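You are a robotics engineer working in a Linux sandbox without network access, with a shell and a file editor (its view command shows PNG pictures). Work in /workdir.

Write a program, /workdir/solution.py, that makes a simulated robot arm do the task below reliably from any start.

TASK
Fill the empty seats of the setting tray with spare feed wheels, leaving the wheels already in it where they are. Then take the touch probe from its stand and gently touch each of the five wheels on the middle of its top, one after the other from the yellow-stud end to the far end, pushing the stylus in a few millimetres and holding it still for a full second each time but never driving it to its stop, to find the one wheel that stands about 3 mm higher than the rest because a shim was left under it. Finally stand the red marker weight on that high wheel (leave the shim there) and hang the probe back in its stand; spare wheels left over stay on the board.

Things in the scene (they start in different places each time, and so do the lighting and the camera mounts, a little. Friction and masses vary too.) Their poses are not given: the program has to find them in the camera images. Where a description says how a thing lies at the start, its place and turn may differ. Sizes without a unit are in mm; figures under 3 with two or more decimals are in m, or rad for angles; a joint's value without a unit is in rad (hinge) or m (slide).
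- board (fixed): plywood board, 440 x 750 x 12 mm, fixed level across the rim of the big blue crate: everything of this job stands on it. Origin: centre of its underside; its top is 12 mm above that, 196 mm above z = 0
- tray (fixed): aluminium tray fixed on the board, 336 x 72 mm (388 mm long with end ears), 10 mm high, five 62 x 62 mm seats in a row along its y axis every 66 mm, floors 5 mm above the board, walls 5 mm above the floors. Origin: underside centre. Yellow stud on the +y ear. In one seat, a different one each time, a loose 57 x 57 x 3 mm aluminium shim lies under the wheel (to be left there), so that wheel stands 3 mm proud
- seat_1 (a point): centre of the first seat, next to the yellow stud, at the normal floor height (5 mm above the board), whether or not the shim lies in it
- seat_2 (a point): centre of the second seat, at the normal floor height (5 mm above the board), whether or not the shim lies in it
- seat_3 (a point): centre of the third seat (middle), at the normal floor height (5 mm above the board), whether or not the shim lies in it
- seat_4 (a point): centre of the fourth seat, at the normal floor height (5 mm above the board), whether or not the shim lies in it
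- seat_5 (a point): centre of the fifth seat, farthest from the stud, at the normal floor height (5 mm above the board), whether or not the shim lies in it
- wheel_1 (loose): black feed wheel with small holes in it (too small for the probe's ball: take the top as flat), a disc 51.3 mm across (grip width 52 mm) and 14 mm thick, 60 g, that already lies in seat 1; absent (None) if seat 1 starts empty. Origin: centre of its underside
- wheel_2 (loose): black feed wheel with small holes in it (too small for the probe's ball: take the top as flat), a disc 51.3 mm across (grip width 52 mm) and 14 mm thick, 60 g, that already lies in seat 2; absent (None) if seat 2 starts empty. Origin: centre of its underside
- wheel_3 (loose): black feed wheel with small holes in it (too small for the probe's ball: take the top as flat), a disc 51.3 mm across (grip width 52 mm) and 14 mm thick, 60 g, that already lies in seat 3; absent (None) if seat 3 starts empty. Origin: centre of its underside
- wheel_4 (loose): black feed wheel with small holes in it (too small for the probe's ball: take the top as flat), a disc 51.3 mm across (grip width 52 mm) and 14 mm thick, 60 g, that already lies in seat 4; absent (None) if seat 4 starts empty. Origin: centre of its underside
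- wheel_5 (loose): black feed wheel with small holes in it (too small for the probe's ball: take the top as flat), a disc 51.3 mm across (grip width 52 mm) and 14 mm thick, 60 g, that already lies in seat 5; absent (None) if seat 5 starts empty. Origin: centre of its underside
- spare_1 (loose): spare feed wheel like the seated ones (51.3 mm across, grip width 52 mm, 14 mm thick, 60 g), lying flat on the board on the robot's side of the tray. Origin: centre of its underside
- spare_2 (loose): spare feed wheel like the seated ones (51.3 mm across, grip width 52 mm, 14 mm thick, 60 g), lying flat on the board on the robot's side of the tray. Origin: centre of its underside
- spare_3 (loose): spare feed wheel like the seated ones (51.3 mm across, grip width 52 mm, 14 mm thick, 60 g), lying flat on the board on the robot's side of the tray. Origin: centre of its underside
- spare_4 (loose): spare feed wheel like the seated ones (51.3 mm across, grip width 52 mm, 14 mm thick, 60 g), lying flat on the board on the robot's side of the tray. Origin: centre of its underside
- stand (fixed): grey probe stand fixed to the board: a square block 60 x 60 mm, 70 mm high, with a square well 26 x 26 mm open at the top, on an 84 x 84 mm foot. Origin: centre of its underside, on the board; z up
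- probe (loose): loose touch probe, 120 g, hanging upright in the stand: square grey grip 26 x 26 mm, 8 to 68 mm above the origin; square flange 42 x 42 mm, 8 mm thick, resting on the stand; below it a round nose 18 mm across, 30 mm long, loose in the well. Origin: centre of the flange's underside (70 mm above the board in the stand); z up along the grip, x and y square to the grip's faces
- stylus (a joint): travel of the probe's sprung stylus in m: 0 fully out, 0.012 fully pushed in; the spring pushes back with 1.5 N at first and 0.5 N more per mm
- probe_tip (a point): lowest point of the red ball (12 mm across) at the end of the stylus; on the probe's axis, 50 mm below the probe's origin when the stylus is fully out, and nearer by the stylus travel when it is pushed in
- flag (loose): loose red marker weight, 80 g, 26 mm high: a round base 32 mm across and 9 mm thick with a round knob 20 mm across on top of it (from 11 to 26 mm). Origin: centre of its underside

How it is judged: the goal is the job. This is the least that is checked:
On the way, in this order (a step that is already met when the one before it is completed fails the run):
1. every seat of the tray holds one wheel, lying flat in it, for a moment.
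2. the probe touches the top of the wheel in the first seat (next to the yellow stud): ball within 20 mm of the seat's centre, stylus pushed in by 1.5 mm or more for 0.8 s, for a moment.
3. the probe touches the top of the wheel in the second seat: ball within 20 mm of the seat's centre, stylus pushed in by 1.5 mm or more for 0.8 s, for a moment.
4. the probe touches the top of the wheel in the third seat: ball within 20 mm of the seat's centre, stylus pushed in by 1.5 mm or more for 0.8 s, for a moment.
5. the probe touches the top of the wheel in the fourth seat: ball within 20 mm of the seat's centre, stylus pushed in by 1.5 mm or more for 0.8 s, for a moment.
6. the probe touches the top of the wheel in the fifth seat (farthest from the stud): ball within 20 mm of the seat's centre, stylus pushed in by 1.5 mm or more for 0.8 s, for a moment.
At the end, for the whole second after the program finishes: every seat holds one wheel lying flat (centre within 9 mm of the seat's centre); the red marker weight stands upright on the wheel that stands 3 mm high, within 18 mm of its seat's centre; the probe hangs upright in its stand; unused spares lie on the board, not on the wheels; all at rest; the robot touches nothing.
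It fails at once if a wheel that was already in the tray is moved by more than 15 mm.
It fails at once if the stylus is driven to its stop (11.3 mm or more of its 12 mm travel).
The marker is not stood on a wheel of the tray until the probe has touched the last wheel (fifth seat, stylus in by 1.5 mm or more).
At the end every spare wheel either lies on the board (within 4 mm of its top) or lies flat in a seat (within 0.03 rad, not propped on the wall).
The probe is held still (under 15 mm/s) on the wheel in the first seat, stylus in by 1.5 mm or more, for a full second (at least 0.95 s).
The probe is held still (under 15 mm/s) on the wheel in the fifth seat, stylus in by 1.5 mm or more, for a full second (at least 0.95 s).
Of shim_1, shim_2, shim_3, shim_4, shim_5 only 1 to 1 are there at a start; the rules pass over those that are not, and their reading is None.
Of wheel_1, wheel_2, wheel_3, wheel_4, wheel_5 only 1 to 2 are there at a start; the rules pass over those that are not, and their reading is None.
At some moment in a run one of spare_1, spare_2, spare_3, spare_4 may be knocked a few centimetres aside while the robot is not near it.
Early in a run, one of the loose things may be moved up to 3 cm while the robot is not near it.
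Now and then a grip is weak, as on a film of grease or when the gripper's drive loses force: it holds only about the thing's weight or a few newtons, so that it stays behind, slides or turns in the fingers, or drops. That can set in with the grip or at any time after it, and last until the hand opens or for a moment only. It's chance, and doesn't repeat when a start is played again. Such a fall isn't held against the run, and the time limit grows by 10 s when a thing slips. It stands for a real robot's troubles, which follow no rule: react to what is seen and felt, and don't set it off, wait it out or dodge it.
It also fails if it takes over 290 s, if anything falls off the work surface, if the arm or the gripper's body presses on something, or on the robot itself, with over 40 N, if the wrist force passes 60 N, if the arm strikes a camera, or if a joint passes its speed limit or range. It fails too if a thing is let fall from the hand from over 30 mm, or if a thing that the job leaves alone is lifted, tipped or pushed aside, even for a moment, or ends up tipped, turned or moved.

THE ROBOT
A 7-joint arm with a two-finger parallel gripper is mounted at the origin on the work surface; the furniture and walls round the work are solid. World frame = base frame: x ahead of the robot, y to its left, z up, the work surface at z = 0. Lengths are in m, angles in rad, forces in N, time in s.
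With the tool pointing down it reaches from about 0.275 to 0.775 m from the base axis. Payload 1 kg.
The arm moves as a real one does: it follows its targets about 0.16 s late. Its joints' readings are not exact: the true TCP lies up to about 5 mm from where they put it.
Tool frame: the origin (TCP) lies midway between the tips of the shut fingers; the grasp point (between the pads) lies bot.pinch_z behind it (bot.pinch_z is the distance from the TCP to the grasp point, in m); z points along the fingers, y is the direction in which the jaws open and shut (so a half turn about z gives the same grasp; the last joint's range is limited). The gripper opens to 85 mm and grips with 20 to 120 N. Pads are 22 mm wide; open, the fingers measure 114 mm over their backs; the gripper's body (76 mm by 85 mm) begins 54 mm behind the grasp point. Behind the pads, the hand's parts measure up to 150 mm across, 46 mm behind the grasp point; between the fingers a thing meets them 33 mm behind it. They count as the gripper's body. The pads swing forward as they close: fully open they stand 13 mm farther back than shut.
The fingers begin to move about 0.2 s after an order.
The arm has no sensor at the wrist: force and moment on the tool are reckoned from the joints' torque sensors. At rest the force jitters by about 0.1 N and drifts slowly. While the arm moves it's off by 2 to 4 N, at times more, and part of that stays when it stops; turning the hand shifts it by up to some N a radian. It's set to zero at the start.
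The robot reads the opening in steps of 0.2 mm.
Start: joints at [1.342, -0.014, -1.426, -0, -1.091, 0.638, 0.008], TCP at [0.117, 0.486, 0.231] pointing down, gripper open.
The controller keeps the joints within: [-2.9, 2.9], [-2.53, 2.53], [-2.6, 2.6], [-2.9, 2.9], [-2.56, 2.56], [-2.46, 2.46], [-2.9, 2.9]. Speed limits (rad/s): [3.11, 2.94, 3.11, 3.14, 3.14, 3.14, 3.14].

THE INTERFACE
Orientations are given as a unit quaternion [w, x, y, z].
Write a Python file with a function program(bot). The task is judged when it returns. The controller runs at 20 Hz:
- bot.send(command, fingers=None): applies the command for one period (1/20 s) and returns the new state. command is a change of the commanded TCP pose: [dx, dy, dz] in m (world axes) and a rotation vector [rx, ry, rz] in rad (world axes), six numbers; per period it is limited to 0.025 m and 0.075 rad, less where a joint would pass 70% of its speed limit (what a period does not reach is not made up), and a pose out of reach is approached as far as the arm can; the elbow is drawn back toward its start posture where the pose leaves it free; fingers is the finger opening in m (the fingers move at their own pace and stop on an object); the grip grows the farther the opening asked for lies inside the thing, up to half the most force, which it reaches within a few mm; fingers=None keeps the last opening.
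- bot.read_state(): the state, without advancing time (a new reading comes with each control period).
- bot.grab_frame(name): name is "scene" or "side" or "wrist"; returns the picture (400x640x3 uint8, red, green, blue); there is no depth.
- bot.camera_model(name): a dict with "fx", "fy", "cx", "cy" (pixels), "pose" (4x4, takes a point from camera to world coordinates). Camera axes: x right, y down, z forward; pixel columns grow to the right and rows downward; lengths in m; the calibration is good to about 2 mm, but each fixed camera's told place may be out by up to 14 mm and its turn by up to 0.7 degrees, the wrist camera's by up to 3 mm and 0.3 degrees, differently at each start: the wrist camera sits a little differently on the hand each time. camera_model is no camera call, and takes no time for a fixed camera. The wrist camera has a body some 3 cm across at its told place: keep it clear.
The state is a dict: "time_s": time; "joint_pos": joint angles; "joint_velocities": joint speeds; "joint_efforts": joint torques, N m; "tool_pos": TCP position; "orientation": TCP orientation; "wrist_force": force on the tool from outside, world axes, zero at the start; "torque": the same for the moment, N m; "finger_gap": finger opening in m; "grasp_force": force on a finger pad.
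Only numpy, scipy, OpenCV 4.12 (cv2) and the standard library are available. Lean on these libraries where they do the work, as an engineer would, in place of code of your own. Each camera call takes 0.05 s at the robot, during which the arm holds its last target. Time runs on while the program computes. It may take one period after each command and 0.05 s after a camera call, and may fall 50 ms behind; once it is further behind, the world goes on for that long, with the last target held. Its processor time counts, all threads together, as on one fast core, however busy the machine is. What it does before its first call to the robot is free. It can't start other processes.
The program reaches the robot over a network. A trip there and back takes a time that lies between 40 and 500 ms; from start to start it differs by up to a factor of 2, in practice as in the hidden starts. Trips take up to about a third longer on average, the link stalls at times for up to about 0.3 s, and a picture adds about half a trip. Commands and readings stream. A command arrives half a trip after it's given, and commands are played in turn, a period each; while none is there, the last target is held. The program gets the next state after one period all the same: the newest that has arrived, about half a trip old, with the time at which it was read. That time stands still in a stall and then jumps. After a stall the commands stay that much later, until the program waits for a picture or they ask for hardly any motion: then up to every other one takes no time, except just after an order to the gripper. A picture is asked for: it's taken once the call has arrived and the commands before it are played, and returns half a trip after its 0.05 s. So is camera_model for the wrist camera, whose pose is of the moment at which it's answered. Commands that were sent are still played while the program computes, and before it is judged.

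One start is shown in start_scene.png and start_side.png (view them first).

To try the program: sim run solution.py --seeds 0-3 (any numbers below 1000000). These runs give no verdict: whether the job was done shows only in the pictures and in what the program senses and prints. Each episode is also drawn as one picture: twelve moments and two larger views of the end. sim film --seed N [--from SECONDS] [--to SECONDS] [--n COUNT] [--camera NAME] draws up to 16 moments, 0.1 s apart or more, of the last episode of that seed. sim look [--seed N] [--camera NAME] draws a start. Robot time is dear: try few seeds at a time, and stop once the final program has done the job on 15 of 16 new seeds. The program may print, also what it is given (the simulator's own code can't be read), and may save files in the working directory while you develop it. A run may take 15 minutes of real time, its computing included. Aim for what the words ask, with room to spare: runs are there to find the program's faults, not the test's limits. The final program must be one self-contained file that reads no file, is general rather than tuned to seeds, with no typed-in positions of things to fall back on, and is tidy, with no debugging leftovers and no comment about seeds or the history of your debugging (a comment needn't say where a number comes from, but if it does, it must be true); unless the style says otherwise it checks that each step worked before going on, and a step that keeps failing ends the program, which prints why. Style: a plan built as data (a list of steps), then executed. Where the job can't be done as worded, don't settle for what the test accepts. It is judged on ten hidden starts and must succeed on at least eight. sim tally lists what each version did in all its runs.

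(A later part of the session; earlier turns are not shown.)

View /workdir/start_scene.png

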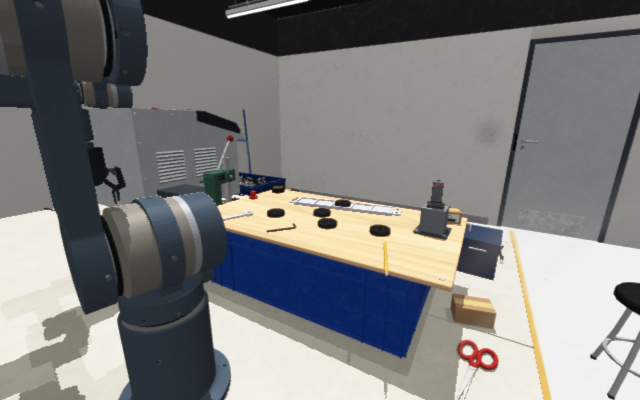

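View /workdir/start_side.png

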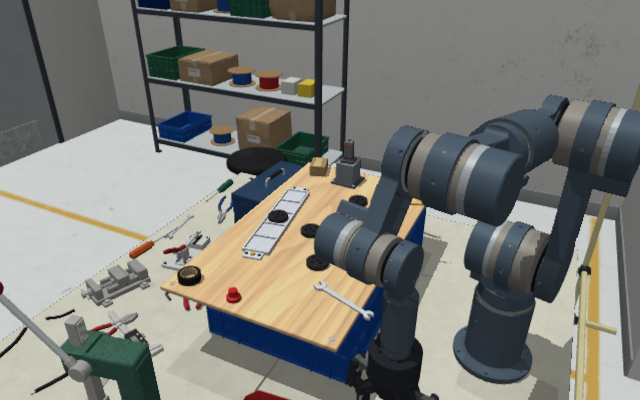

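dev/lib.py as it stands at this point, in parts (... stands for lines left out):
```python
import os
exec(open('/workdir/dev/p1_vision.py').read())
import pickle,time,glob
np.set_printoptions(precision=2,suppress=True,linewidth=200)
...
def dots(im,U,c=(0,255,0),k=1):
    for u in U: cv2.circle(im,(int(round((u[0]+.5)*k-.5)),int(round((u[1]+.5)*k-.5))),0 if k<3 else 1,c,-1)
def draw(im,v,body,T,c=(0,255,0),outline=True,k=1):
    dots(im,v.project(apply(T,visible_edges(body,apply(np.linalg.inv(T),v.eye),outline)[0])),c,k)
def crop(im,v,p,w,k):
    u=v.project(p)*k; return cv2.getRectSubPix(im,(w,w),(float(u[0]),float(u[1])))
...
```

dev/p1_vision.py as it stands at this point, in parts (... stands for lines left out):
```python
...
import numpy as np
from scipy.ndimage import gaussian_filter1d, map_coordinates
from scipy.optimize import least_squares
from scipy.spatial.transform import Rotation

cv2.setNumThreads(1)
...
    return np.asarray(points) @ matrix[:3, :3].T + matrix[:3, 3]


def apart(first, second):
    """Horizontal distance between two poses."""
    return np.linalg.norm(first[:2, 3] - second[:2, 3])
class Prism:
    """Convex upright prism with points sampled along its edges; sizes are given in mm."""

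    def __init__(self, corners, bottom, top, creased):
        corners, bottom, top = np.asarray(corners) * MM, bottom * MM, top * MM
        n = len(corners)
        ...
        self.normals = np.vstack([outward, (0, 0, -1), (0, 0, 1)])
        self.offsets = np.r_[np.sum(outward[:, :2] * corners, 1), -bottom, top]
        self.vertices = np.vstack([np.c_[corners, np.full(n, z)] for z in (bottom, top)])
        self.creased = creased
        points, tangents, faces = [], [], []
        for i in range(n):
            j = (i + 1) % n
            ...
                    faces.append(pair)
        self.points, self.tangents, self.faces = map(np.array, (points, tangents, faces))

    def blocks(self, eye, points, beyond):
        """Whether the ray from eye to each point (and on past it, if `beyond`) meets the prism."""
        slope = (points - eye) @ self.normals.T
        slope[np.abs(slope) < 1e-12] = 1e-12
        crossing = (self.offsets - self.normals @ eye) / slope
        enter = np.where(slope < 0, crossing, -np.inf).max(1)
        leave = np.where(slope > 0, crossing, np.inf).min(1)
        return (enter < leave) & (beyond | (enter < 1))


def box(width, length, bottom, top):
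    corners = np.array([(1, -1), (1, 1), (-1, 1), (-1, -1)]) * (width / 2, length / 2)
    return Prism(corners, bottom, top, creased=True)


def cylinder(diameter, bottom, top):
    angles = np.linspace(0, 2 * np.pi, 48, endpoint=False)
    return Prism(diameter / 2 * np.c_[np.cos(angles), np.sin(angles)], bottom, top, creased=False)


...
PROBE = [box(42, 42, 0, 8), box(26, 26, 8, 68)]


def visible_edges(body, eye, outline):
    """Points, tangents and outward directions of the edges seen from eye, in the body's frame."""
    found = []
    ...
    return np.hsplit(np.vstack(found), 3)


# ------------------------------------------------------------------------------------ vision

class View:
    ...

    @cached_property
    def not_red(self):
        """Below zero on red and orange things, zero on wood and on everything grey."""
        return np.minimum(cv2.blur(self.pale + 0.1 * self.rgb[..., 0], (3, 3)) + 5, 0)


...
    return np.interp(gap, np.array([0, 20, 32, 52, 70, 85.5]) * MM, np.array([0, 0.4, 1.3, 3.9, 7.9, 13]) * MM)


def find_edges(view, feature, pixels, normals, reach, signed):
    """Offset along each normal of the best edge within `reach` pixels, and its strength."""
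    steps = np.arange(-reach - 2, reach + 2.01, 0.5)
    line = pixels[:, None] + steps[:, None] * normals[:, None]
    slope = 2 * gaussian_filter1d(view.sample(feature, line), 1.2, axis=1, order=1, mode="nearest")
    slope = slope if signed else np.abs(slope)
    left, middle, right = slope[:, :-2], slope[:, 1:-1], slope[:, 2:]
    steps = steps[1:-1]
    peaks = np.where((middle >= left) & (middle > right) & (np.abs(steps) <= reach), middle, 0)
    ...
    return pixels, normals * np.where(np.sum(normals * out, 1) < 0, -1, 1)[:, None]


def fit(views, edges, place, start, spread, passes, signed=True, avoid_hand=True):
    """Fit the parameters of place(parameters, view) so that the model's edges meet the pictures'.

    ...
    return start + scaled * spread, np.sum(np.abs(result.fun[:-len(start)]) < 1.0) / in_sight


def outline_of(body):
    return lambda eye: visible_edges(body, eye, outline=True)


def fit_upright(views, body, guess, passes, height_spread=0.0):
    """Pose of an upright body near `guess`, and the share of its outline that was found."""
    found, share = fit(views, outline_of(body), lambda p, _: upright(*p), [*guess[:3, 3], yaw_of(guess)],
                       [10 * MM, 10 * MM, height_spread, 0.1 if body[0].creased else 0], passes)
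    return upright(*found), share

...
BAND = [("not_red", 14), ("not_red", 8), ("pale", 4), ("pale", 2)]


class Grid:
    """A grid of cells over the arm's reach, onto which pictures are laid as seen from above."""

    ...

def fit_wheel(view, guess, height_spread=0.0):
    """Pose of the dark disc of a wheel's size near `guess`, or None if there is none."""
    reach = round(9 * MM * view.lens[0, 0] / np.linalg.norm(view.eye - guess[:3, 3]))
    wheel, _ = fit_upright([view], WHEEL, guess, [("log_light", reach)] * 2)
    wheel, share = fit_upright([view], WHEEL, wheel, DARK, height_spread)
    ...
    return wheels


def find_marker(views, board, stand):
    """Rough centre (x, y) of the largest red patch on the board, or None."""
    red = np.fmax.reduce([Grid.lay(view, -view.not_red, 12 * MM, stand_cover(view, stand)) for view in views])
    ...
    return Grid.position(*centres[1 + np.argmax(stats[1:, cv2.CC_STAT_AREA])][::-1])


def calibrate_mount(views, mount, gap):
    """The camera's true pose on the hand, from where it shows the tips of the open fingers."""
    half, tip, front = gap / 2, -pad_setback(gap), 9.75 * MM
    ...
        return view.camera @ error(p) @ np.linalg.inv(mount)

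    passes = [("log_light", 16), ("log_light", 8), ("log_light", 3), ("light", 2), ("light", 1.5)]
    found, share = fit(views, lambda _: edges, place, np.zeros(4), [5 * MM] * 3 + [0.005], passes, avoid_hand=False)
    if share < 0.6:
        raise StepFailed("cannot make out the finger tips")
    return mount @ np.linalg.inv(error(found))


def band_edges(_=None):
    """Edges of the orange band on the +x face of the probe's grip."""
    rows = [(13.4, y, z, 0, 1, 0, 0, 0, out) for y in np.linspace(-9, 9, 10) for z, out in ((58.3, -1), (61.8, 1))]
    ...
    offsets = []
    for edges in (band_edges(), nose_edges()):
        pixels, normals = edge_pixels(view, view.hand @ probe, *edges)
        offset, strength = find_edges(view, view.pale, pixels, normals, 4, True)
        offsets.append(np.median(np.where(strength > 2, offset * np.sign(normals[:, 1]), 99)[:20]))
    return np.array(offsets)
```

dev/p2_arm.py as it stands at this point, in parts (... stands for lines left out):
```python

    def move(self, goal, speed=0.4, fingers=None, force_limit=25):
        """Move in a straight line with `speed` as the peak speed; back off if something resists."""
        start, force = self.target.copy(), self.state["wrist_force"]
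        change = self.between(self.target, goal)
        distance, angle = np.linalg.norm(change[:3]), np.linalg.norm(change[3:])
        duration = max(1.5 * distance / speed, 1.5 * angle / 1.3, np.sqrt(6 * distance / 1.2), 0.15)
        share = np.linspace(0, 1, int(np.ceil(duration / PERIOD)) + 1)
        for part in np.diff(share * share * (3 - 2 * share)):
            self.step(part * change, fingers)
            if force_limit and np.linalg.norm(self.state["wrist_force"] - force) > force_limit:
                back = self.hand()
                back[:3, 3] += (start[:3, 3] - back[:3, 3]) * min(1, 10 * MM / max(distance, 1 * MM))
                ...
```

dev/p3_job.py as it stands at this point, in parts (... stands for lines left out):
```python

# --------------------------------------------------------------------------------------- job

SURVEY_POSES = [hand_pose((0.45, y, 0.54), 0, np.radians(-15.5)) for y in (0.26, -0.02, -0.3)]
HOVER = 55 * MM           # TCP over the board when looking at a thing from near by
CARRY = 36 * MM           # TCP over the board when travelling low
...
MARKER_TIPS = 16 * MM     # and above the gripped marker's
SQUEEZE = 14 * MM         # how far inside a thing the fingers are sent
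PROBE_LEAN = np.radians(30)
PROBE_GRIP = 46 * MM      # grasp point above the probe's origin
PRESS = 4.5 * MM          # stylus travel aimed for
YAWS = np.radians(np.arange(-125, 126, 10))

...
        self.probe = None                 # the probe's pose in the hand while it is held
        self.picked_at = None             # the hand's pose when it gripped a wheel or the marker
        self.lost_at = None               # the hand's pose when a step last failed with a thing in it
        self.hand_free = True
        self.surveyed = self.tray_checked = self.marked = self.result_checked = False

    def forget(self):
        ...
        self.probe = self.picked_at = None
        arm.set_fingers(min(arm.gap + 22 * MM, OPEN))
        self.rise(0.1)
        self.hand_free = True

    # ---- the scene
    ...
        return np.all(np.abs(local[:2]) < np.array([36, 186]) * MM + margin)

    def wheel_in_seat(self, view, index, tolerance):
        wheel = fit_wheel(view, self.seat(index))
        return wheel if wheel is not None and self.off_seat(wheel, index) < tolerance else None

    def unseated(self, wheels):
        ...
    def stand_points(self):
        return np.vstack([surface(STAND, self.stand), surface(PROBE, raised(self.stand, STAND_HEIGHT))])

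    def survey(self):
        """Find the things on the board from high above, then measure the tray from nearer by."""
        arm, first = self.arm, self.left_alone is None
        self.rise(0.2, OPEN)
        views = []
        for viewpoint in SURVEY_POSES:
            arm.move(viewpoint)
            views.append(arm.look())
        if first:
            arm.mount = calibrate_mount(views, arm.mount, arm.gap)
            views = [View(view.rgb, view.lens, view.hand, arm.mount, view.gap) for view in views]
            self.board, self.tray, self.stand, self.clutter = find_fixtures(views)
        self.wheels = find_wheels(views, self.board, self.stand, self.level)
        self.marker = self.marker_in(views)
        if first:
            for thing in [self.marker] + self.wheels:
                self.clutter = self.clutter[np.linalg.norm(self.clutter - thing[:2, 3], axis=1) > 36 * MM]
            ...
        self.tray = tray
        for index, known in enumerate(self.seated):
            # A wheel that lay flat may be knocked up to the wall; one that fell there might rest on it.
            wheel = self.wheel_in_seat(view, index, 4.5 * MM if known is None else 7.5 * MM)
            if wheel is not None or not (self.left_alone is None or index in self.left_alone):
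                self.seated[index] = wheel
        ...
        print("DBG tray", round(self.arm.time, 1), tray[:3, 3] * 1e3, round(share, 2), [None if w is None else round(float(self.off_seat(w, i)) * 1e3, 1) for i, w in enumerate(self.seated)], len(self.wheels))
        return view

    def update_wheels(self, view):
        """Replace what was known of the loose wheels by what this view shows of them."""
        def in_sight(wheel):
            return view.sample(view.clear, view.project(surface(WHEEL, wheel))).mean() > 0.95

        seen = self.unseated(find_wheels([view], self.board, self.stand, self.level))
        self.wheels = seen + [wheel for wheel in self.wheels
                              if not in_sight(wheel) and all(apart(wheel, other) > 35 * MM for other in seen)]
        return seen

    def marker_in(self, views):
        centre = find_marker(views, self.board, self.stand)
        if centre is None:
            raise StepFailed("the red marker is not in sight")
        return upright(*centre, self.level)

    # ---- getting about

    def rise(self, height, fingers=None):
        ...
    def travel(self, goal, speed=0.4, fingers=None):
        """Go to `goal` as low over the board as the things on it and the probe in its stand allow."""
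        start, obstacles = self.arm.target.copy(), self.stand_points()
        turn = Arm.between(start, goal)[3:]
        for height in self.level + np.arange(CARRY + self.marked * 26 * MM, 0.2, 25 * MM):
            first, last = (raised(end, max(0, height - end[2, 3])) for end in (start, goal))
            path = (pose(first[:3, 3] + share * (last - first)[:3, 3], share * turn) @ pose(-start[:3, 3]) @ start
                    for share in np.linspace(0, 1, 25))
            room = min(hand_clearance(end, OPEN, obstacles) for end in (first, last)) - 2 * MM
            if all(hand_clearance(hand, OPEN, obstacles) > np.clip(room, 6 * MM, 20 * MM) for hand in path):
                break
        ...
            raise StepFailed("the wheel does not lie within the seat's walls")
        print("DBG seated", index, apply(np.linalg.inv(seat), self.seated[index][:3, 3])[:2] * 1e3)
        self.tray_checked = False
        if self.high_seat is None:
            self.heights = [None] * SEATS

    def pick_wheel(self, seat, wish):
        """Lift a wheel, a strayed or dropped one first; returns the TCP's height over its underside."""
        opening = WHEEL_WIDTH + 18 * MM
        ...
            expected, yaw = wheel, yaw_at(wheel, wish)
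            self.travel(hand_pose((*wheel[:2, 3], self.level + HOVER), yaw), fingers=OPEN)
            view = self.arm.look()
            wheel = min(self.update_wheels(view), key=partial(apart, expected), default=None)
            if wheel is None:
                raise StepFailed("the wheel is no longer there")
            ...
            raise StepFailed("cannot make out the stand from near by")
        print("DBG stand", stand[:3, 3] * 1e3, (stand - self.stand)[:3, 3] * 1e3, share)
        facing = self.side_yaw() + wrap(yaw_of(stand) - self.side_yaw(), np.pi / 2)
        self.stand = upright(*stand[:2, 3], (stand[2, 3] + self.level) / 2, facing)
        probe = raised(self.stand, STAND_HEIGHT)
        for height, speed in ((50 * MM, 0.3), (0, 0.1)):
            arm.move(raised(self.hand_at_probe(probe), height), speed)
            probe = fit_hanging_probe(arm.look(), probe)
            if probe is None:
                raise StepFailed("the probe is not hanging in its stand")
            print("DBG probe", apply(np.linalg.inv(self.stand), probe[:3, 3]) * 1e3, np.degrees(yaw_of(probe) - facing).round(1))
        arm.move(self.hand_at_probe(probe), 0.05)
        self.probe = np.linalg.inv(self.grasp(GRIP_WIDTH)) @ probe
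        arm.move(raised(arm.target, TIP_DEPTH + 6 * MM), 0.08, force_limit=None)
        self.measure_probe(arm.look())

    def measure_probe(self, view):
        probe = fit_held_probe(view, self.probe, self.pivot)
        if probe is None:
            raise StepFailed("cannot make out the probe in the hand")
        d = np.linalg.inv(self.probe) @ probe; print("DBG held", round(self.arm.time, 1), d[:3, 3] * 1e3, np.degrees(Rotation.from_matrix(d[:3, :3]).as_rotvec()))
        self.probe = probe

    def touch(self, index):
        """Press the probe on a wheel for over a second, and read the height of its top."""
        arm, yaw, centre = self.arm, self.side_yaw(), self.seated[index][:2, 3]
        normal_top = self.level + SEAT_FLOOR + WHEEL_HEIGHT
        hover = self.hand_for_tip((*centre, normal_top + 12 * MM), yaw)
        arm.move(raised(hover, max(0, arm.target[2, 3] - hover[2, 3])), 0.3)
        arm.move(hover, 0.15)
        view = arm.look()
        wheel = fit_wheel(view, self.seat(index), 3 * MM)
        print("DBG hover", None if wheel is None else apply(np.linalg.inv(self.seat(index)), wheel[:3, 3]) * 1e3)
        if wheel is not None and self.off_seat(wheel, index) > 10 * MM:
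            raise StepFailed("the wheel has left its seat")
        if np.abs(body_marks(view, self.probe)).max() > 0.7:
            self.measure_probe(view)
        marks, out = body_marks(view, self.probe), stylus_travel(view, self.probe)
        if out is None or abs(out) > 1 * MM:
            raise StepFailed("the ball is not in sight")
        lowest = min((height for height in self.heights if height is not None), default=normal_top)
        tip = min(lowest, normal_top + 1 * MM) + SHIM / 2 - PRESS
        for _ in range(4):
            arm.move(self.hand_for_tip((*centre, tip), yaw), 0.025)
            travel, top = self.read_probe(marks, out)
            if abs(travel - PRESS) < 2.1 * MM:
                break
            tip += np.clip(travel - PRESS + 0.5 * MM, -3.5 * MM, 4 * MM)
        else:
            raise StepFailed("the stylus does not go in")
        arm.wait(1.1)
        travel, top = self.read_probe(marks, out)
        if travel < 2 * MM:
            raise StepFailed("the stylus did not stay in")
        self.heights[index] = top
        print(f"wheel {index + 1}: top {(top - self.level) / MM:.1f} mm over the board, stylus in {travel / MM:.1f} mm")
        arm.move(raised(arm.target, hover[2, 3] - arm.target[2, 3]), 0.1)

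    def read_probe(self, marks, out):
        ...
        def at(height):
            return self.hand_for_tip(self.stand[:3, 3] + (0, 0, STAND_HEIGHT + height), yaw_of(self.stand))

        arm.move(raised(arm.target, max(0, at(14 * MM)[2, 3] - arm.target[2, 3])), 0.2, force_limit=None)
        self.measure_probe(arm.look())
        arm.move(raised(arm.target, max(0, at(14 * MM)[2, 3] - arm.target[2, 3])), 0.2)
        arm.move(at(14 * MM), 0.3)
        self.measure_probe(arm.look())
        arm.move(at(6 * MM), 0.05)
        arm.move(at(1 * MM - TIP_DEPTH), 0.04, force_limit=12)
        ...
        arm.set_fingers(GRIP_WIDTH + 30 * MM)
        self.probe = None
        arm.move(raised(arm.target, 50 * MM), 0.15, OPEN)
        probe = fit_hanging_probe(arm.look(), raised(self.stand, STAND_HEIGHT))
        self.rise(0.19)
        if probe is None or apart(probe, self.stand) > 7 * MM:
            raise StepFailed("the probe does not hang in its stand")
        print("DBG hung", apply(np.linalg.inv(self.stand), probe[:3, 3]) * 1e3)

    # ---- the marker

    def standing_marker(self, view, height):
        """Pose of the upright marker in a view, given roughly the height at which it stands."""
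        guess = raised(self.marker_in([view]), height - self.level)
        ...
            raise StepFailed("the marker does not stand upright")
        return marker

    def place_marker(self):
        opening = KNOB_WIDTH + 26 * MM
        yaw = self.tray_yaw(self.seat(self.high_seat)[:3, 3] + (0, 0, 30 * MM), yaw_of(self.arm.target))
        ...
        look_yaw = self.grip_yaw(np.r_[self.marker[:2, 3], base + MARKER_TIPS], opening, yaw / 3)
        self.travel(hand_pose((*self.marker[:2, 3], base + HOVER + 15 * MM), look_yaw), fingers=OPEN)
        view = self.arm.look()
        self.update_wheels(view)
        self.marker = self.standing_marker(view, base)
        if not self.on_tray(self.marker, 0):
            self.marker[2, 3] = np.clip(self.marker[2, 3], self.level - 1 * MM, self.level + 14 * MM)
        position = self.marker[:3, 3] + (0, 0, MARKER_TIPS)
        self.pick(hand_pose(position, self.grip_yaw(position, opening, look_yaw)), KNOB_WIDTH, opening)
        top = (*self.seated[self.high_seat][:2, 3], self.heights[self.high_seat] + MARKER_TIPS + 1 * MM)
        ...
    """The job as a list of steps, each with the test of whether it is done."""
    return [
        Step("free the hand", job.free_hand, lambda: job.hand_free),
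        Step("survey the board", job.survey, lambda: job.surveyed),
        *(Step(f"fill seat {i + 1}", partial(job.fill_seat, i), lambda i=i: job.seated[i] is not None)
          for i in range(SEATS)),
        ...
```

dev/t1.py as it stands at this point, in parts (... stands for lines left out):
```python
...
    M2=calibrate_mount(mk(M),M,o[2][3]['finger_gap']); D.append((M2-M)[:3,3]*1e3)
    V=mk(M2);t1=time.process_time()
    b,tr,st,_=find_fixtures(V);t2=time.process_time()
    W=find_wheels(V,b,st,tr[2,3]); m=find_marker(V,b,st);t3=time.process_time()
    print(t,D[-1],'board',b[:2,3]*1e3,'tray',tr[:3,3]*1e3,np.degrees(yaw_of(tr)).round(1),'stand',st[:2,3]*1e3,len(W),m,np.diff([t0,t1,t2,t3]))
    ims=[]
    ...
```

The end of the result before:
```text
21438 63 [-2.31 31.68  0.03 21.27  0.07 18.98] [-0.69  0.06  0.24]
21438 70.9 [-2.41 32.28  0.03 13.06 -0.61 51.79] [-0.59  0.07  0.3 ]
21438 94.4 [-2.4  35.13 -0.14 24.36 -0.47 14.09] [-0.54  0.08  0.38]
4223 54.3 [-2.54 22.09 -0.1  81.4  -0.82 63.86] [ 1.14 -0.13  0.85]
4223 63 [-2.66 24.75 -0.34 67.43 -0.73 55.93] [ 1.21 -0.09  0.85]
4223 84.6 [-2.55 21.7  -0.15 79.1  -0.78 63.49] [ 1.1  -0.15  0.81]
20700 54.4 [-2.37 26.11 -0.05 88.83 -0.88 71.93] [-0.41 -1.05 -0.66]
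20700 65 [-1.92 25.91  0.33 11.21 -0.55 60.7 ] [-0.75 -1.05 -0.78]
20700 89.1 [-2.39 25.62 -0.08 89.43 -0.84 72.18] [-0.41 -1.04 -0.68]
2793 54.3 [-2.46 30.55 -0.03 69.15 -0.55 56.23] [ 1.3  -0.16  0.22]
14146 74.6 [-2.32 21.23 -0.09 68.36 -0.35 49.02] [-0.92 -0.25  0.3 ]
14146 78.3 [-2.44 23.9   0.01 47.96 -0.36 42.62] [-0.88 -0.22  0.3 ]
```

```bash
cd /workdir; python3 - <<'E'
s=open('dev/p1_vision.py').read()
a=s.index('def fit(views');b=s.index('def outline_of')
s=s[:a]+'''def match_edges(view, placed, edges, feature, reach, avoid_hand):
    """Model points that found an edge, where they found it, their normals, and how many looked."""
    points, tangents, outward = edges(apply(np.linalg.inv(placed), view.eye))
    pixels, normals = edge_pixels(view, placed, points, tangents, outward)
    area = view.clear if avoid_hand else np.ones_like(view.light)
    seen = np.all([view.sample(area, pixels + k * normals) > 0.99 for k in (-reach - 2, reach + 2)], 0)
    offset, strength = find_edges(view, getattr(view, feature), pixels, normals, reach)
    good = seen & (strength > 1.5)
    return points[good], (pixels + offset[:, None] * normals)[good], normals[good], seen.sum()


def fit(views, parts, place, start, spread, avoid_hand=True):
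    """Fit the parameters of place(parameters, view) so that a model's edges meet the pictures'.

    Each part of the model is (edges, passes): edges(eye) gives its edges, and passes lists
    (feature, reach in pixels) from coarse to fine, the feature rising outwards across the edge.
    `spread` is each parameter's scale; 0 holds it at `start`. Returns the parameters and the share
    of the edge points in sight that found an edge where the model has one.
    """
    start, spread = np.asarray(start, float), np.asarray(spread, float)
    scaled = np.zeros(len(start))
    for searches in zip(*(passes for _, passes in parts)):
        matches = [(view, *match_edges(view, place(start + scaled * spread, view), edges, *search, avoid_hand))
                   for view in views for (edges, _), search in zip(parts, searches)]
        if sum(len(match[1]) for match in matches) < 12:
            return start, 0.0

        def misfit(trial):
            return np.concatenate(
                [np.sum((view.project(apply(place(start + trial * spread, view), points)) - target) * normals, 1)
                 for view, points, target, normals, _ in matches] + [0.5 * trial])

        result = least_squares(misfit, scaled, loss="cauchy", f_scale=0.25 * searches[0][1],
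                               max_nfev=20, ftol=1e-4, x_scale="jac")
        scaled = result.x
    found = np.sum(np.abs(result.fun[:-len(start)]) < 1.0)
    return start + scaled * spread, found / sum(match[-1] for match in matches)


'''+s[s.index('def fit_upright'):]
s=s.replace('''fit(views, outline_of(body), lambda p, _: upright(*p), [*guess[:3, 3], yaw_of(guess)],
                       [10 * MM, 10 * MM, height_spread, 0.1 if body[0].creased else 0], passes)''','''fit(views, [(partial(outline, body), passes)], lambda p, _: upright(*p),
                       [*guess[:3, 3], yaw_of(guess)], [10 * MM, 10 * MM, height_spread, 0.1])''')
s=s.replace("def find_edges(view, feature, pixels, normals, reach, signed):","def find_edges(view, feature, pixels, normals, reach):").replace("    slope = slope if signed else np.abs(slope)\n","").replace("of the best edge within","of the best rising edge within")
s=s.replace("view.pale, pixels, normals, 4, True)","view.pale, pixels, normals, 4)")
s=s.replace("fit(views, lambda _: edges, place, np.zeros(4), [5 * MM] * 3 + [0.005], passes, avoid_hand=False)","fit(views, [(lambda _: edges, passes)], place, np.zeros(4), [5 * MM] * 3 + [0.005], avoid_hand=False)")
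a=s.index('def visible_edges');b=s.index('# ------------------------------------------------------------------------------------ vision')
s=s[:a]+'''def outline(body, eye):
    """Points, tangents and outward directions of a body's outline seen from eye, in its own frame."""
    found = []
    for prism in body:
        keep = (prism.normals @ eye > prism.offsets)[prism.faces].sum(1) == 1
        points, outward = prism.points[keep], prism.normals[prism.faces[keep]].sum(1)
        free = np.ones(len(points), bool)
        for other in body:
            if other is not prism:
                free &= ~other.meets(eye, points + 0.3 * MM * outward)
        found.append(np.hstack([points, prism.tangents[keep], outward])[free])
    return np.hsplit(np.vstack(found), 3)


def edge_table(rows):
    """Edges from rows of point (mm), tangent and outward direction."""
    return np.hsplit(np.array(rows) * np.repeat([MM, 1, 1], 3), 3)


'''+s[b:]
s=s.replace("def __init__(self, corners, bottom, top, creased):","def __init__(self, corners, bottom, top):").replace("        self.creased = creased\n","").replace(", creased=True","").replace(", creased=False","")
s=s.replace('''    def blocks(self, eye, points, beyond):
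        """Whether the ray from eye to each point (and on past it, if `beyond`) meets the prism."""''','''    def meets(self, eye, points):
        """Whether the line of sight from eye through each point meets the prism."""''').replace("return (enter < leave) & (beyond | (enter < 1))","return enter < leave")
s=s.replace("return np.minimum(cv2.blur(self.pale + 0.1 * self.rgb[..., 0], (3, 3)) + 5, 0)","return np.clip(cv2.blur(self.pale + 0.1 * self.rgb[..., 0], (3, 3)) + 5, -25, 0)")
s=s.replace("Below zero on red and orange things, zero","Below zero on red and orange things, lit or shaded; zero")
a=s.index('def find_marker');b=s.index('def calibrate_mount')
s=s[:a]+'''def red_patches(views, board, stand, height):
    """Areas and centres (x, y) of the red patches at `height` over the board, the largest first."""
    red = np.fmax.reduce([Grid.lay(view, -view.not_red, height, stand_cover(view, stand)) for view in views])
    red = (red > 15) & Grid.inside(board, np.subtract(BOARD_SIZE, 10 * MM))
    _, _, stats, centres = cv2.connectedComponentsWithStats(red.astype(np.uint8))
    areas = stats[1:, cv2.CC_STAT_AREA] * Grid.CELL ** 2
    return [(areas[i], Grid.position(*centres[i + 1, ::-1])) for i in np.argsort(-areas)]


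def find_marker(views, board, stand, height):
    """Rough pose of the marker, taken to stand at `height`; None if it is not in sight."""
    for area, centre in red_patches(views, board, stand, height - BOARD_TOP + 12 * MM):
        if area > 500 * MM ** 2:
            return upright(*centre, height)
    return None


'''+s[b:]
s=s[:s.index('def band_edges')]+'''# The probe's marks are modelled as seen from its +x side, which is where the camera is kept.

def band_edges(_eye=None):
    """Lower and upper edge of the orange band round the grip."""
    return edge_table([(13.4, y, z, 0, 1, 0, 0, 0, out)
                       for y in np.linspace(-9, 9, 10) for z, out in ((58.3, -1), (61.8, 1))])


def band_ends(_eye=None):
    return edge_table([(12.5, side * 13.5, z, 0, 0, 1, 0, side, 0) for side in (-1, 1) for z in np.linspace(59.3, 61, 5)])


def flange_edges(_eye=None):
    """The flange's front edge where it crosses the nose, and its sides."""
    return edge_table([(20.35, y, 0.7, 0, 1, 0, 0, 0, -1) for y in np.linspace(-6, 6, 13)]
                      + [(x, side * 20.87, 8, 1, 0, 0, 0, side, 0) for side in (-1, 1) for x in np.linspace(-6, 18, 9)])


def nose_edges(_eye=None):
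    """The rim of the nose where it hides part of the ball."""
    angles = np.radians([-27, -23, -19, -15, 15, 19, 23, 27])
    return edge_table([(8.15 * c, 8.15 * s, -30, -s, c, 0, -c, -s, 0) for c, s in zip(np.cos(angles), np.sin(angles))])


def ball_edges(eye):
    """The arc of the ball's outline that is away from the nose, with the stylus fully out."""
    centre = np.array([0, 0, BALL_RADIUS - TIP_DEPTH])
    sight = (centre - eye) / np.linalg.norm(centre - eye)
    across = np.cross(sight, (0, 0, 1))
    across /= np.linalg.norm(across)
    angles = np.radians(np.linspace(-50, 50, 21))[:, None]
    outward = np.cos(angles) * np.cross(sight, across) + np.sin(angles) * across
    return centre + BALL_RADIUS * outward, np.cross(sight, outward), outward


def fit_hanging_probe(view, guess):
    """Pose of the probe hanging upright near `guess`, from its band; None if it is not there."""
    found, share = fit([view], [(band_edges, RED), (band_ends, RED)], lambda p, _: guess @ upright(*p),
                       np.zeros(4), [5 * MM, 5 * MM, 0, 0.2])
    return guess @ upright(*found) if share > 0.6 else None


def fit_held_probe(view, guess, pivot):
    """Pose in the hand of the probe with its stylus out; it may have slid, or turned about `pivot`."""
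    marks = np.array([(0, 0, -46), (3, 0, -47), (13.4, -8, 60), (13.4, 8, 60)]) * MM
    turns = np.radians(np.arange(-35, 35.1, 1))
    shifts = np.array([(x, 0, z) for x in range(-20, 21, 2) for z in range(-24, 31, 2)]) * MM
    turned = np.array([apply(pose(rotvec=(0, turn, 0)), apply(guess, marks) - pivot) for turn in turns])
    redness = view.sample(-view.not_red, view.project(apply(view.hand, turned[:, None] + shifts[:, None] + pivot)))
    score = np.minimum(redness, 8).sum(2) - 30 * np.linalg.norm(shifts, axis=1) - 2 * np.abs(turns)[:, None]
    turn, shift = np.unravel_index(np.argmax(score), score.shape)
    guess = pose(pivot + shifts[shift], (0, turns[turn], 0)) @ pose(-pivot) @ guess
    flange = [("log_light", 12), ("log_light", 8), ("log_light", 4), ("light", 2), ("light", 1.5)]
    found, share = fit([view], [(band_edges, RED), (ball_edges, RED), (flange_edges, flange)],
                       lambda p, v: v.hand @ guess @ pose(p[:3], p[3:]), np.zeros(6),
                       [5 * MM, 2 * MM, 5 * MM, 0.02, 0.1, 0.1], avoid_hand=False)
    return guess @ pose(found[:3], found[3:]) if share > 0.72 else None


def fit_fallen_probe(views, near):
    """Pose of the probe lying with its ball near (x, y), its +x face up; None if it is not found."""
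    steps = np.arange(-20, 20.1, 1.5) * MM
    centres = np.stack(np.meshgrid(near[0] + steps, near[1] + steps, BOARD_TOP + 30 * MM + 1.3 * steps), -1).reshape(-1, 3)
    ball = centres[np.argmin(sum(view.sample(cv2.GaussianBlur(view.not_red, (0, 0), 4), view.project(centres))
                                 for view in views))]
    lying = [upright(*ball, heading) @ pose(rotvec=(0, pitch - np.pi / 2, 0)) @ pose((0, 0, TIP_DEPTH - BALL_RADIUS))
             for heading in np.radians(np.arange(0, 360, 2)) for pitch in np.radians(np.arange(-26, 27, 1))]
    band = np.array([(13.4, y, 60, 1) for y in (-11, -6, 0, 6, 11)]) * (MM, MM, MM, 1)
    marks = np.einsum("nij,kj->nki", np.array(lying)[:, :3], band)
    score = sum(view.sample(cv2.blur(view.pale, (2, 2)), view.project(marks)).sum(1) for view in views)
    guess = lying[np.argmin(score)]
    fine = [("pale", 4), ("pale", 3), ("pale", 2)]
    found, share = fit(views, [(band_edges, fine), (band_ends, fine), (ball_edges, fine)],
                       lambda p, _: guess @ pose(p[:3], p[3:]), np.zeros(6), [3 * MM] * 3 + [0.05, 0.05, 0])
    return guess @ pose(found[:3], found[3:]) if share > 0.6 else None


def body_marks(view, probe):
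    """Offsets in pixels of the band's and the nose's edges from where the probe's pose puts them."""
    offsets = []
    for edges in (band_edges(), nose_edges()):
        pixels, normals = edge_pixels(view, view.hand @ probe, *edges)
        offset, strength = find_edges(view, view.pale, pixels, normals, 4)
        offsets.append(np.median(np.where(strength > 2, offset * np.sign(normals[:, 1]), 99)))
    return np.array(offsets)


def stylus_travel(view, probe):
    """How far the ball stands back from its outermost place, or None if it is not in sight."""
    (travel,), share = fit([view], [(ball_edges, RED[1:])], lambda p, v: v.hand @ probe @ pose((0, 0, p[0])),
                           [3 * MM], [10 * MM], avoid_hand=False)
    return travel if share > 0.5 else None
'''
a=s.index('RED = [');b=s.index('class Grid')
s=s[:a]+'RED = [("not_red", 14), ("not_red", 8), ("not_red", 4), ("pale", 2), ("pale", 1.5)]\n\n\n'+s[b:]
s=s.replace("reach = round(9 * MM","reach = round(11 * MM")
s=s.replace('''def apart(''','''def blend(start, goal, share):
    """Hand pose part of the way to goal; it turns by way of yaw 0, as the last joint's range demands."""
    yaws = np.array([yaw_of(start), yaw_of(goal)])
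    rest = Rotation.from_euler("z", -yaws) * Rotation.from_matrix([start[:3, :3], goal[:3, :3]])
    position = start[:3, 3] + share * (goal - start)[:3, 3]
    return upright(*position, np.interp(share, (0, 1), yaws)) @ pose(rotvec=Slerp((0, 1), rest)(share).as_rotvec())


def apart(''').replace("import Rotation","import Rotation, Slerp")
open('dev/p1_vision.py','w').write(s)

s=open('dev/p2_arm.py').read()
a=s.index("        start, force = self.target");b=s.index("            if force_limit and")
s=s[:a]+'''        start, force = self.target.copy(), self.state["wrist_force"]
        distance = np.linalg.norm((goal - start)[:3, 3])
        angle = 2 * np.linalg.norm(self.between(start, blend(start, goal, 0.5))[3:])
        duration = max(1.5 * distance / speed, 1.5 * angle / 1.3, np.sqrt(6 * distance / 1.2), 0.15)
        for share in np.linspace(0, 1, int(np.ceil(duration / PERIOD)) + 1)[1:]:
            self.step(self.between(self.target, blend(start, goal, share * share * (3 - 2 * share))), fingers)
'''+s[b:]
open('dev/p2_arm.py','w').write(s)

s=open('dev/p3_job.py').read()
s=s.replace("        turn = Arm.between(start, goal)[3:]\n","")
s=s.replace('''            path = (pose(first[:3, 3] + share * (last - first)[:3, 3], share * turn) @ pose(-start[:3, 3]) @ start
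                    for share in np.linspace(0, 1, 25))
''','''            path = (blend(first, last, share) for share in np.linspace(0, 1, 25))
''')
a=s.index("    def marker_in(");b=s.index("    # ---- getting about")
s=s[:a]+s[b:]
s=s.replace('''        self.marker = self.marker_in(views)
''','''        self.marker = find_marker(views, self.board, self.stand, self.level)
        if self.marker is None:
            raise StepFailed("the red marker is not in sight")
''')
s=s.replace('''        self.wheels = find_wheels(views, self.board, self.stand, self.level)
        self.marker''','''        self.wheels = find_wheels(views, self.board, self.stand, self.level)
        self.marker''')
s=s.replace('''        self.rise(0.2, OPEN)
        views = []
        for viewpoint in SURVEY_POSES:
            arm.move(viewpoint)
            views.append(arm.look())
''','''        views = self.look_from(SURVEY_POSES)
''')
s=s.replace('''    def survey(self):''','''    def look_from(self, viewpoints):
        self.rise(0.2, OPEN)
        views = []
        for viewpoint in viewpoints:
            self.arm.move(viewpoint)
            views.append(self.arm.look())
        return views

    def survey(self):''')
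s=s.replace('''        seen = self.unseated(find_wheels([view]''','''        marker = find_marker([view], self.board, self.stand, self.level)
        if marker is not None and apart(marker, self.marker) > 10 * MM:
            self.marker = marker
        seen = self.unseated(find_wheels([view]''').replace("def update_wheels","def update_loose").replace("self.update_wheels","self.update_loose").replace("of the loose wheels by","of the loose wheels and the marker by")
s=s.replace("wheel = fit_wheel(view, self.seat(index))\n        return","wheel = fit_wheel(view, raised(self.seat(index), SHIM / 2))\n        return").replace("else 7.5 * MM)","else 8 * MM)")
s=s.replace("PRESS = 4.5 * MM ","PRESS = 4.7 * MM ").replace("abs(travel - PRESS) < 2.1 * MM","abs(travel - PRESS) < 1.9 * MM")
# probe
a=s.index("        self.stand = upright(*stand[:2, 3], (stand");b=s.index("    def measure_probe")
s=s[:a]+'''        self.stand = upright(*stand[:2, 3], (stand[2, 3] + self.level) / 2, facing)
        arm.move(raised(self.hand_at_probe(raised(self.stand, STAND_HEIGHT)), 50 * MM), 0.3)
        probe = self.hanging_probe(arm.look())
        arm.move(self.hand_at_probe(probe), 0.1)
        view = arm.look()
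        # The arm's readings err differently when it leans, so the stand is measured in this posture too.
        stand, share = fit_upright([view], STAND, self.stand, ON_WOOD[:1] + ON_WOOD, 3 * MM)
        print("DBG stand2", apply(np.linalg.inv(self.stand), stand[:3, 3]) * 1e3, round(share, 2))
        if share > 0.5 and np.linalg.norm((stand - self.stand)[:3, 3]) < 6 * MM:
            self.stand = stand
        probe = self.hanging_probe(view)
        arm.move(self.hand_at_probe(probe), 0.05)
        self.probe = np.linalg.inv(self.grasp(GRIP_WIDTH)) @ probe
        self.probe_lost = True
        arm.move(raised(arm.target, TIP_DEPTH + 6 * MM), 0.08, force_limit=None)
        self.measure_probe(arm.look())

    def hanging_probe(self, view):
        probe = fit_hanging_probe(view, raised(self.stand, STAND_HEIGHT))
        self.probe_out = probe is None or apart(probe, self.stand) > 8 * MM
        if self.probe_out:
            raise StepFailed("the probe does not hang in its stand")
        print("DBG probe", apply(np.linalg.inv(self.stand), probe[:3, 3]) * 1e3, np.degrees(yaw_of(probe) - yaw_of(self.stand)).round(1))
        return probe

    def rescue_probe(self):
        """Look for the probe on the board; if it lies there, pick it up and hang it in its stand."""
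        arm = self.arm
        patches = red_patches(self.look_from(SURVEY_POSES), self.board, self.stand, 27 * MM)
        for near in [centre for area, centre in patches if 50 * MM ** 2 < area < 500 * MM ** 2][:2]:
            spots = [(max(near[0] - 85 * MM, 0.3), near[1] + side * 70 * MM, self.level + 0.23) for side in (-1, 1)]
            probe = fit_fallen_probe(self.look_from([hand_pose(spot, 0, LOOK_DOWN) for spot in spots]), near)
            if probe is not None:
                break
        else:
            self.probe_out = False    # it may have fallen back into its stand; taking it will tell
            return
        print("DBG fallen", probe[:3, 3] * 1e3, probe[:3, 2])
        grip = probe @ hand_pose((10 * MM, 0, PROBE_GRIP), 0, RESCUE_LEAN) @ pose(-self.pivot)
        if abs(yaw_of(grip) - np.arctan2(grip[1, 3], grip[0, 3])) > MAX_WRIST_TURN:
            raise StepFailed("the probe lies so that the wrist cannot turn to it")
        arm.move(raised(grip, 0.18), 0.3)
        arm.move(raised(grip, 30 * MM), 0.2, GRIP_WIDTH + 24 * MM)
        arm.move(grip, 0.03, force_limit=15)
        self.probe = np.linalg.inv(self.grasp(GRIP_WIDTH)) @ probe
        arm.move(raised(arm.target, 0.16), 0.15, force_limit=None)
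        self.measure_probe(arm.look())
        arm.move(self.hand_for_tip(self.stand[:3, 3] + (0, 0, STAND_HEIGHT + 20 * MM), yaw_of(self.stand)), 0.2)
        self.hang_probe()

'''+s[b:]
s=s.replace("self.probe_lost = True","self.probe_out = True")
s=s.replace('''        probe = fit_hanging_probe(arm.look(), raised(self.stand, STAND_HEIGHT))
        self.rise(0.19)
        if probe is None or apart(probe, self.stand) > 7 * MM:
            raise StepFailed("the probe does not hang in its stand")
        print("DBG hung", apply(np.linalg.inv(self.stand), probe[:3, 3]) * 1e3)
''','''        self.hanging_probe(arm.look())
        self.rise(0.19)
''')
s=s.replace('''        arm.move(raised(arm.target, max(0, at(14 * MM)[2, 3] - arm.target[2, 3])), 0.2, force_limit=None)
        self.measure_probe(arm.look())
        arm.move(raised(arm.target, max(0, at(14 * MM)[2, 3] - arm.target[2, 3])), 0.2)
        arm.move(at(14 * MM), 0.3)
''','''        self.rise(at(14 * MM)[2, 3] - BOARD_TOP)
        self.measure_probe(arm.look())
        self.rise(at(14 * MM)[2, 3] - BOARD_TOP)
        arm.move(at(14 * MM), 0.3)
''')
a=s.index("        arm, yaw, centre = self.arm, self.side_yaw()");b=s.index("        marks, out = body_marks")
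s=s[:a]+'''        arm, yaw, centre = self.arm, self.side_yaw(), self.seated[index][:2, 3]
        normal_top = self.level + SEAT_FLOOR + WHEEL_HEIGHT

        def hover():
            return self.hand_for_tip((*centre, normal_top + 12 * MM), yaw)

        if arm.target[2, 3] > hover()[2, 3] + 20 * MM:
            arm.move(raised(hover(), arm.target[2, 3] - hover()[2, 3]), 0.3)
            self.measure_probe(arm.look())
        arm.move(hover(), 0.15)
        view = arm.look()
        wheel = fit_wheel(view, raised(self.seat(index), SHIM / 2), 3 * MM)
        print("DBG hover", None if wheel is None else apply(np.linalg.inv(self.seat(index)), wheel[:3, 3]) * 1e3)
        if wheel is not None and self.off_seat(wheel, index) > 11 * MM:
            raise StepFailed("the wheel has left its seat")
        if wheel is not None and apart(wheel, self.seated[index]) > 4 * MM:
            centre = wheel[:2, 3]
            arm.move(hover(), 0.05)
        if np.abs(body_marks(view, self.probe)).max() > 1.0:
            self.measure_probe(view)
'''+s[b:]
s=s.replace("arm.move(raised(arm.target, hover[2, 3] - arm.target[2, 3]), 0.1)","arm.move(hover(), 0.1)")
a=s.index("    def standing_marker");b=s.index("    def place_marker")
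s=s[:a]+'''    def standing_marker(self, view, height, height_spread=0.0):
        """Pose of the upright marker in a view, given the height at which it stands."""
        guess = find_marker([view], self.board, self.stand, height)
        if guess is None:
            raise StepFailed("the red marker is not in sight")
        marker, share = fit_upright([view], MARKER, guess, RED, height_spread)
        print("DBG marker", marker[:3, 3] * 1e3, round((marker[2, 3] - height) * 1e3, 1), round(share, 2))
        if share < 0.6:
            raise StepFailed("the marker does not stand upright")
        return marker

'''+s[b:]
s=s.replace("self.standing_marker(view, base)","self.standing_marker(view, base, 5 * MM)")
s=s.replace('''        if not self.on_tray(self.marker, 0):
            self.marker[2, 3] = np.clip(self.marker[2, 3], self.level - 1 * MM, self.level + 14 * MM)
''','''        self.marker[2, 3] = max(self.marker[2, 3], self.level - 1 * MM)
''')
s=s.replace("        self.hand_free = True\n        self.surveyed","        self.probe_out = False            # the probe was not last seen in its stand\n        self.hand_free = True\n        self.surveyed")
s=s.replace('''        Step("survey the board"''','''        Step("recover the probe", job.rescue_probe, lambda: job.probe is not None or not job.probe_out),
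        Step("survey the board"''')
s=s.replace("SURVEY_POSES = [hand_pose((0.45, y, 0.54), 0, np.radians(-15.5))","LOOK_DOWN = np.radians(-15.5)    # lean of the hand at which the camera looks straight down\nSURVEY_POSES = [hand_pose((0.45, y, 0.54), 0, LOOK_DOWN)")
s=s.replace("PROBE_GRIP =","RESCUE_LEAN = np.radians(60)\nPROBE_GRIP =").replace("YAWS = np","MAX_WRIST_TURN = np.radians(150)\nYAWS = np")
s=s.replace("        if self.high_seat is None:\n            self.heights = [None] * SEATS\n\n    def pick","        if self.high_seat is None:\n            self.heights = [None] * SEATS\n\n    def pick")
open('dev/p3_job.py','w').write(s)
for f in ('dev/lib.py','dev/t1.py'):
    s=open(f).read()
    s=s.replace("visible_edges(body,apply(np.linalg.inv(T),v.eye),outline)","globals()['outline'](body,apply(np.linalg.inv(T),v.eye))").replace("m=find_marker(V,b,st)","m=find_marker(V,b,st,.196)[:2,3]")
    open(f,'w').write(s)
E
python3 dev/t1.py | cut -c1-130
python3 - <<'E'
exec(open('dev/lib.py').read())
G=np.linalg.inv(hand_pose((0,0,.046),0,np.radians(30))@pose((0,0,.0187)))
for tag,ts in ((21438,(63,70.9,94.4)),(4223,(54.3,63,84.6)),(20700,(54.4,65,89.1)),(2793,(54.3,58.3,64.5,70.8,76.5,81.4,88.4)),(14146,(74.6,78.3))):
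  V,S=load(tag)
  for t in ts:
    v=min(V,key=lambda v:abs(v.t-t)); h=fit_held_probe(v,G,np.array([0,0,-.0187]))
    if h is None: print('none');continue
    d=np.linalg.inv(G)@h
    print(tag,t,d[:3,3]*1e3,np.degrees(Rotation.from_matrix(d[:3,:3]).as_rotvec()),body_marks(v,h),round(stylus_travel(v,h)*1e3,2))
V,S=load(2793);b,tr,st,_=find_fixtures(V[3:6]);v=min(V,key=lambda v:abs(v.t-108.7))
m=fit_upright([v],MARKER,find_marker([v],b,st,.2158),RED,.005);print(m[0][:3,3]*1e3,m[1])
V,S=load(20700);v=min(V,key=lambda v:abs(v.t-82));T=upright(.6457,.0075,.1965,np.radians(-6.1))@pose((0,-.132,.0065));print(apply(np.linalg.inv(T),fit_wheel(v,T,.003)[:3,3])*1e3)
E
```

```text
3659 [ 1.24 -1.08  0.27] board [494. -38.] tray [ 602.07 -125.46  196.09] -13.9 stand [ 405.92 -347.94] 5 [0.54 0.21] [0.04 0.23 0
4146 [ 0.78  1.82 -0.16] board [494. -40.] tray [599.48  53.16 195.72] 12.8 stand [ 493.51 -322.6 ] 5 [0.39 0.29] [0.03 0.21 0.34]
1438 [ 1.77 -0.82 -0.9 ] board [494. -40.] tray [617.45 -52.68 196.68] -11.7 stand [560.35 196.46] 5 [ 0.57 -0.38] [0.03 0.22 0.33
4223 [-0.6  -0.32  0.74] board [492. -40.] tray [600.34   4.77 195.54] 2.3 stand [ 398.4  -352.27] 6 [0.54 0.25] [0.03 0.22 0.33]
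2793 [-0.95 -0.22 -2.95] board [492. -40.] tray [580.12   2.86 196.81] -12.1 stand [ 459.03 -332.09] 6 [0.44 0.24] [0.03 0.21 0.35
700 [-2.56 -1.09 -1.79] board [490. -40.] tray [646.74   9.64 196.2 ] -6.1 stand [ 428.86 -350.21] 6 [0.58 0.27] [0.03 0.22 0.34]
4094 [-0.28 -1.16  1.58] board [492. -40.] tray [639.69 -83.35 196.31] -3.6 stand [ 539.83 -343.28] 5 [0.48 0.29] [0.03 0.21 0.33]
3817 [-0.34  0.6   0.2 ] board [492. -40.] tray [618.41 -19.86 196.85] -7.8 stand [532.   224.76] 6 [ 0.43 -0.33] [0.03 0.27 0.41]
2616 [0.28 0.64 0.13] board [492. -40.] tray [611.2  -93.91 194.13] 8.2 stand [489.08 266.13] 5 [ 0.51 -0.35] [0.03 0.22 0.31]
3629 [-0.33 -1.52  0.14] board [492. -40.] tray [625.08 -97.16 195.92] 7.9 stand [ 415.58 -345.8 ] 5 [0.5  0.28] [0.03 0.21 0.41]
[-0.1  -0.32 -0.27] [1.16 1.   1.23]
21438 63 [-0.31  0.04  0.61] [ 0.14 -0.13  0.55] [ 0.02 -0.8 ] 0.02
21438 70.9 [-0.26  0.19  0.63] [-0.   -0.15  0.37] [-0.01 -0.75] 0.0
21438 94.4 [-0.32  0.07  0.61] [ 0.15 -0.13  0.55] [ 0.02 -0.77] 0.02
4223 54.3 [1.18 0.01 0.92] [-0.17  0.39 -0.13] [ 0.06 -0.53] 0.03
4223 63 [ 1.09 -0.05  0.74] [-0.07  0.25 -0.12] [-0.01 -0.38] 0.04
4223 84.6 [1.11 0.01 0.84] [-0.15  0.38 -0.14] [ 0.01 -0.54] 0.03
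20700 54.4 [-0.21 -0.92 -0.47] [-1.27  0.15  0.45] [ 0.04 -0.51] 0.04
20700 65 [ 0.   -0.86 -0.05] [-1.28  0.58  0.45] [ 0.04 -0.88] 0.03
20700 89.1 [-0.24 -0.91 -0.5 ] [-1.29  0.14  0.33] [ 0.04 -0.48] 0.04
2793 54.3 [ 1.51 -0.07  0.46] [-0.16  0.22  0.41] [-0.01 -0.57] 0.01
2793 58.3 [ 1.38  0.12 -4.19] [0.01 1.18 0.19] [-0.01 -0.44] -0.02
2793 64.5 [ 1.4   0.12 -4.14] [-0.01  1.22  0.16] [-0.02 -0.52] -0.01
2793 70.8 [ 1.44  0.14 -4.1 ] [-0.03  1.22  0.16] [-0.01 -0.5 ] -0.02
2793 76.5 [ 1.47  0.15 -4.06] [-0.02  1.24  0.08] [-0.02 -0.49] -0.03
2793 81.4 [ 1.34  0.1  -4.2 ] [0.02 1.17 0.02] [ 0.02 -0.44] 0.01
2793 88.4 [ 1.42  0.08 -4.06] [0.   1.26 0.07] [-0.01 -0.62] 0.02
14146 74.6 [-0.54 -0.21  0.67] [-0.25  0.18 -0.51] [ 0.03 -0.52] 0.02
14146 78.3 [-0.58 -0.16  0.61] [-0.32  0.16 -0.52] [-0.   -0.46] 0.0
[ 552.94 -127.79  217.5 ] 0.984375
[ 5.55 -0.96 -0.59]
```

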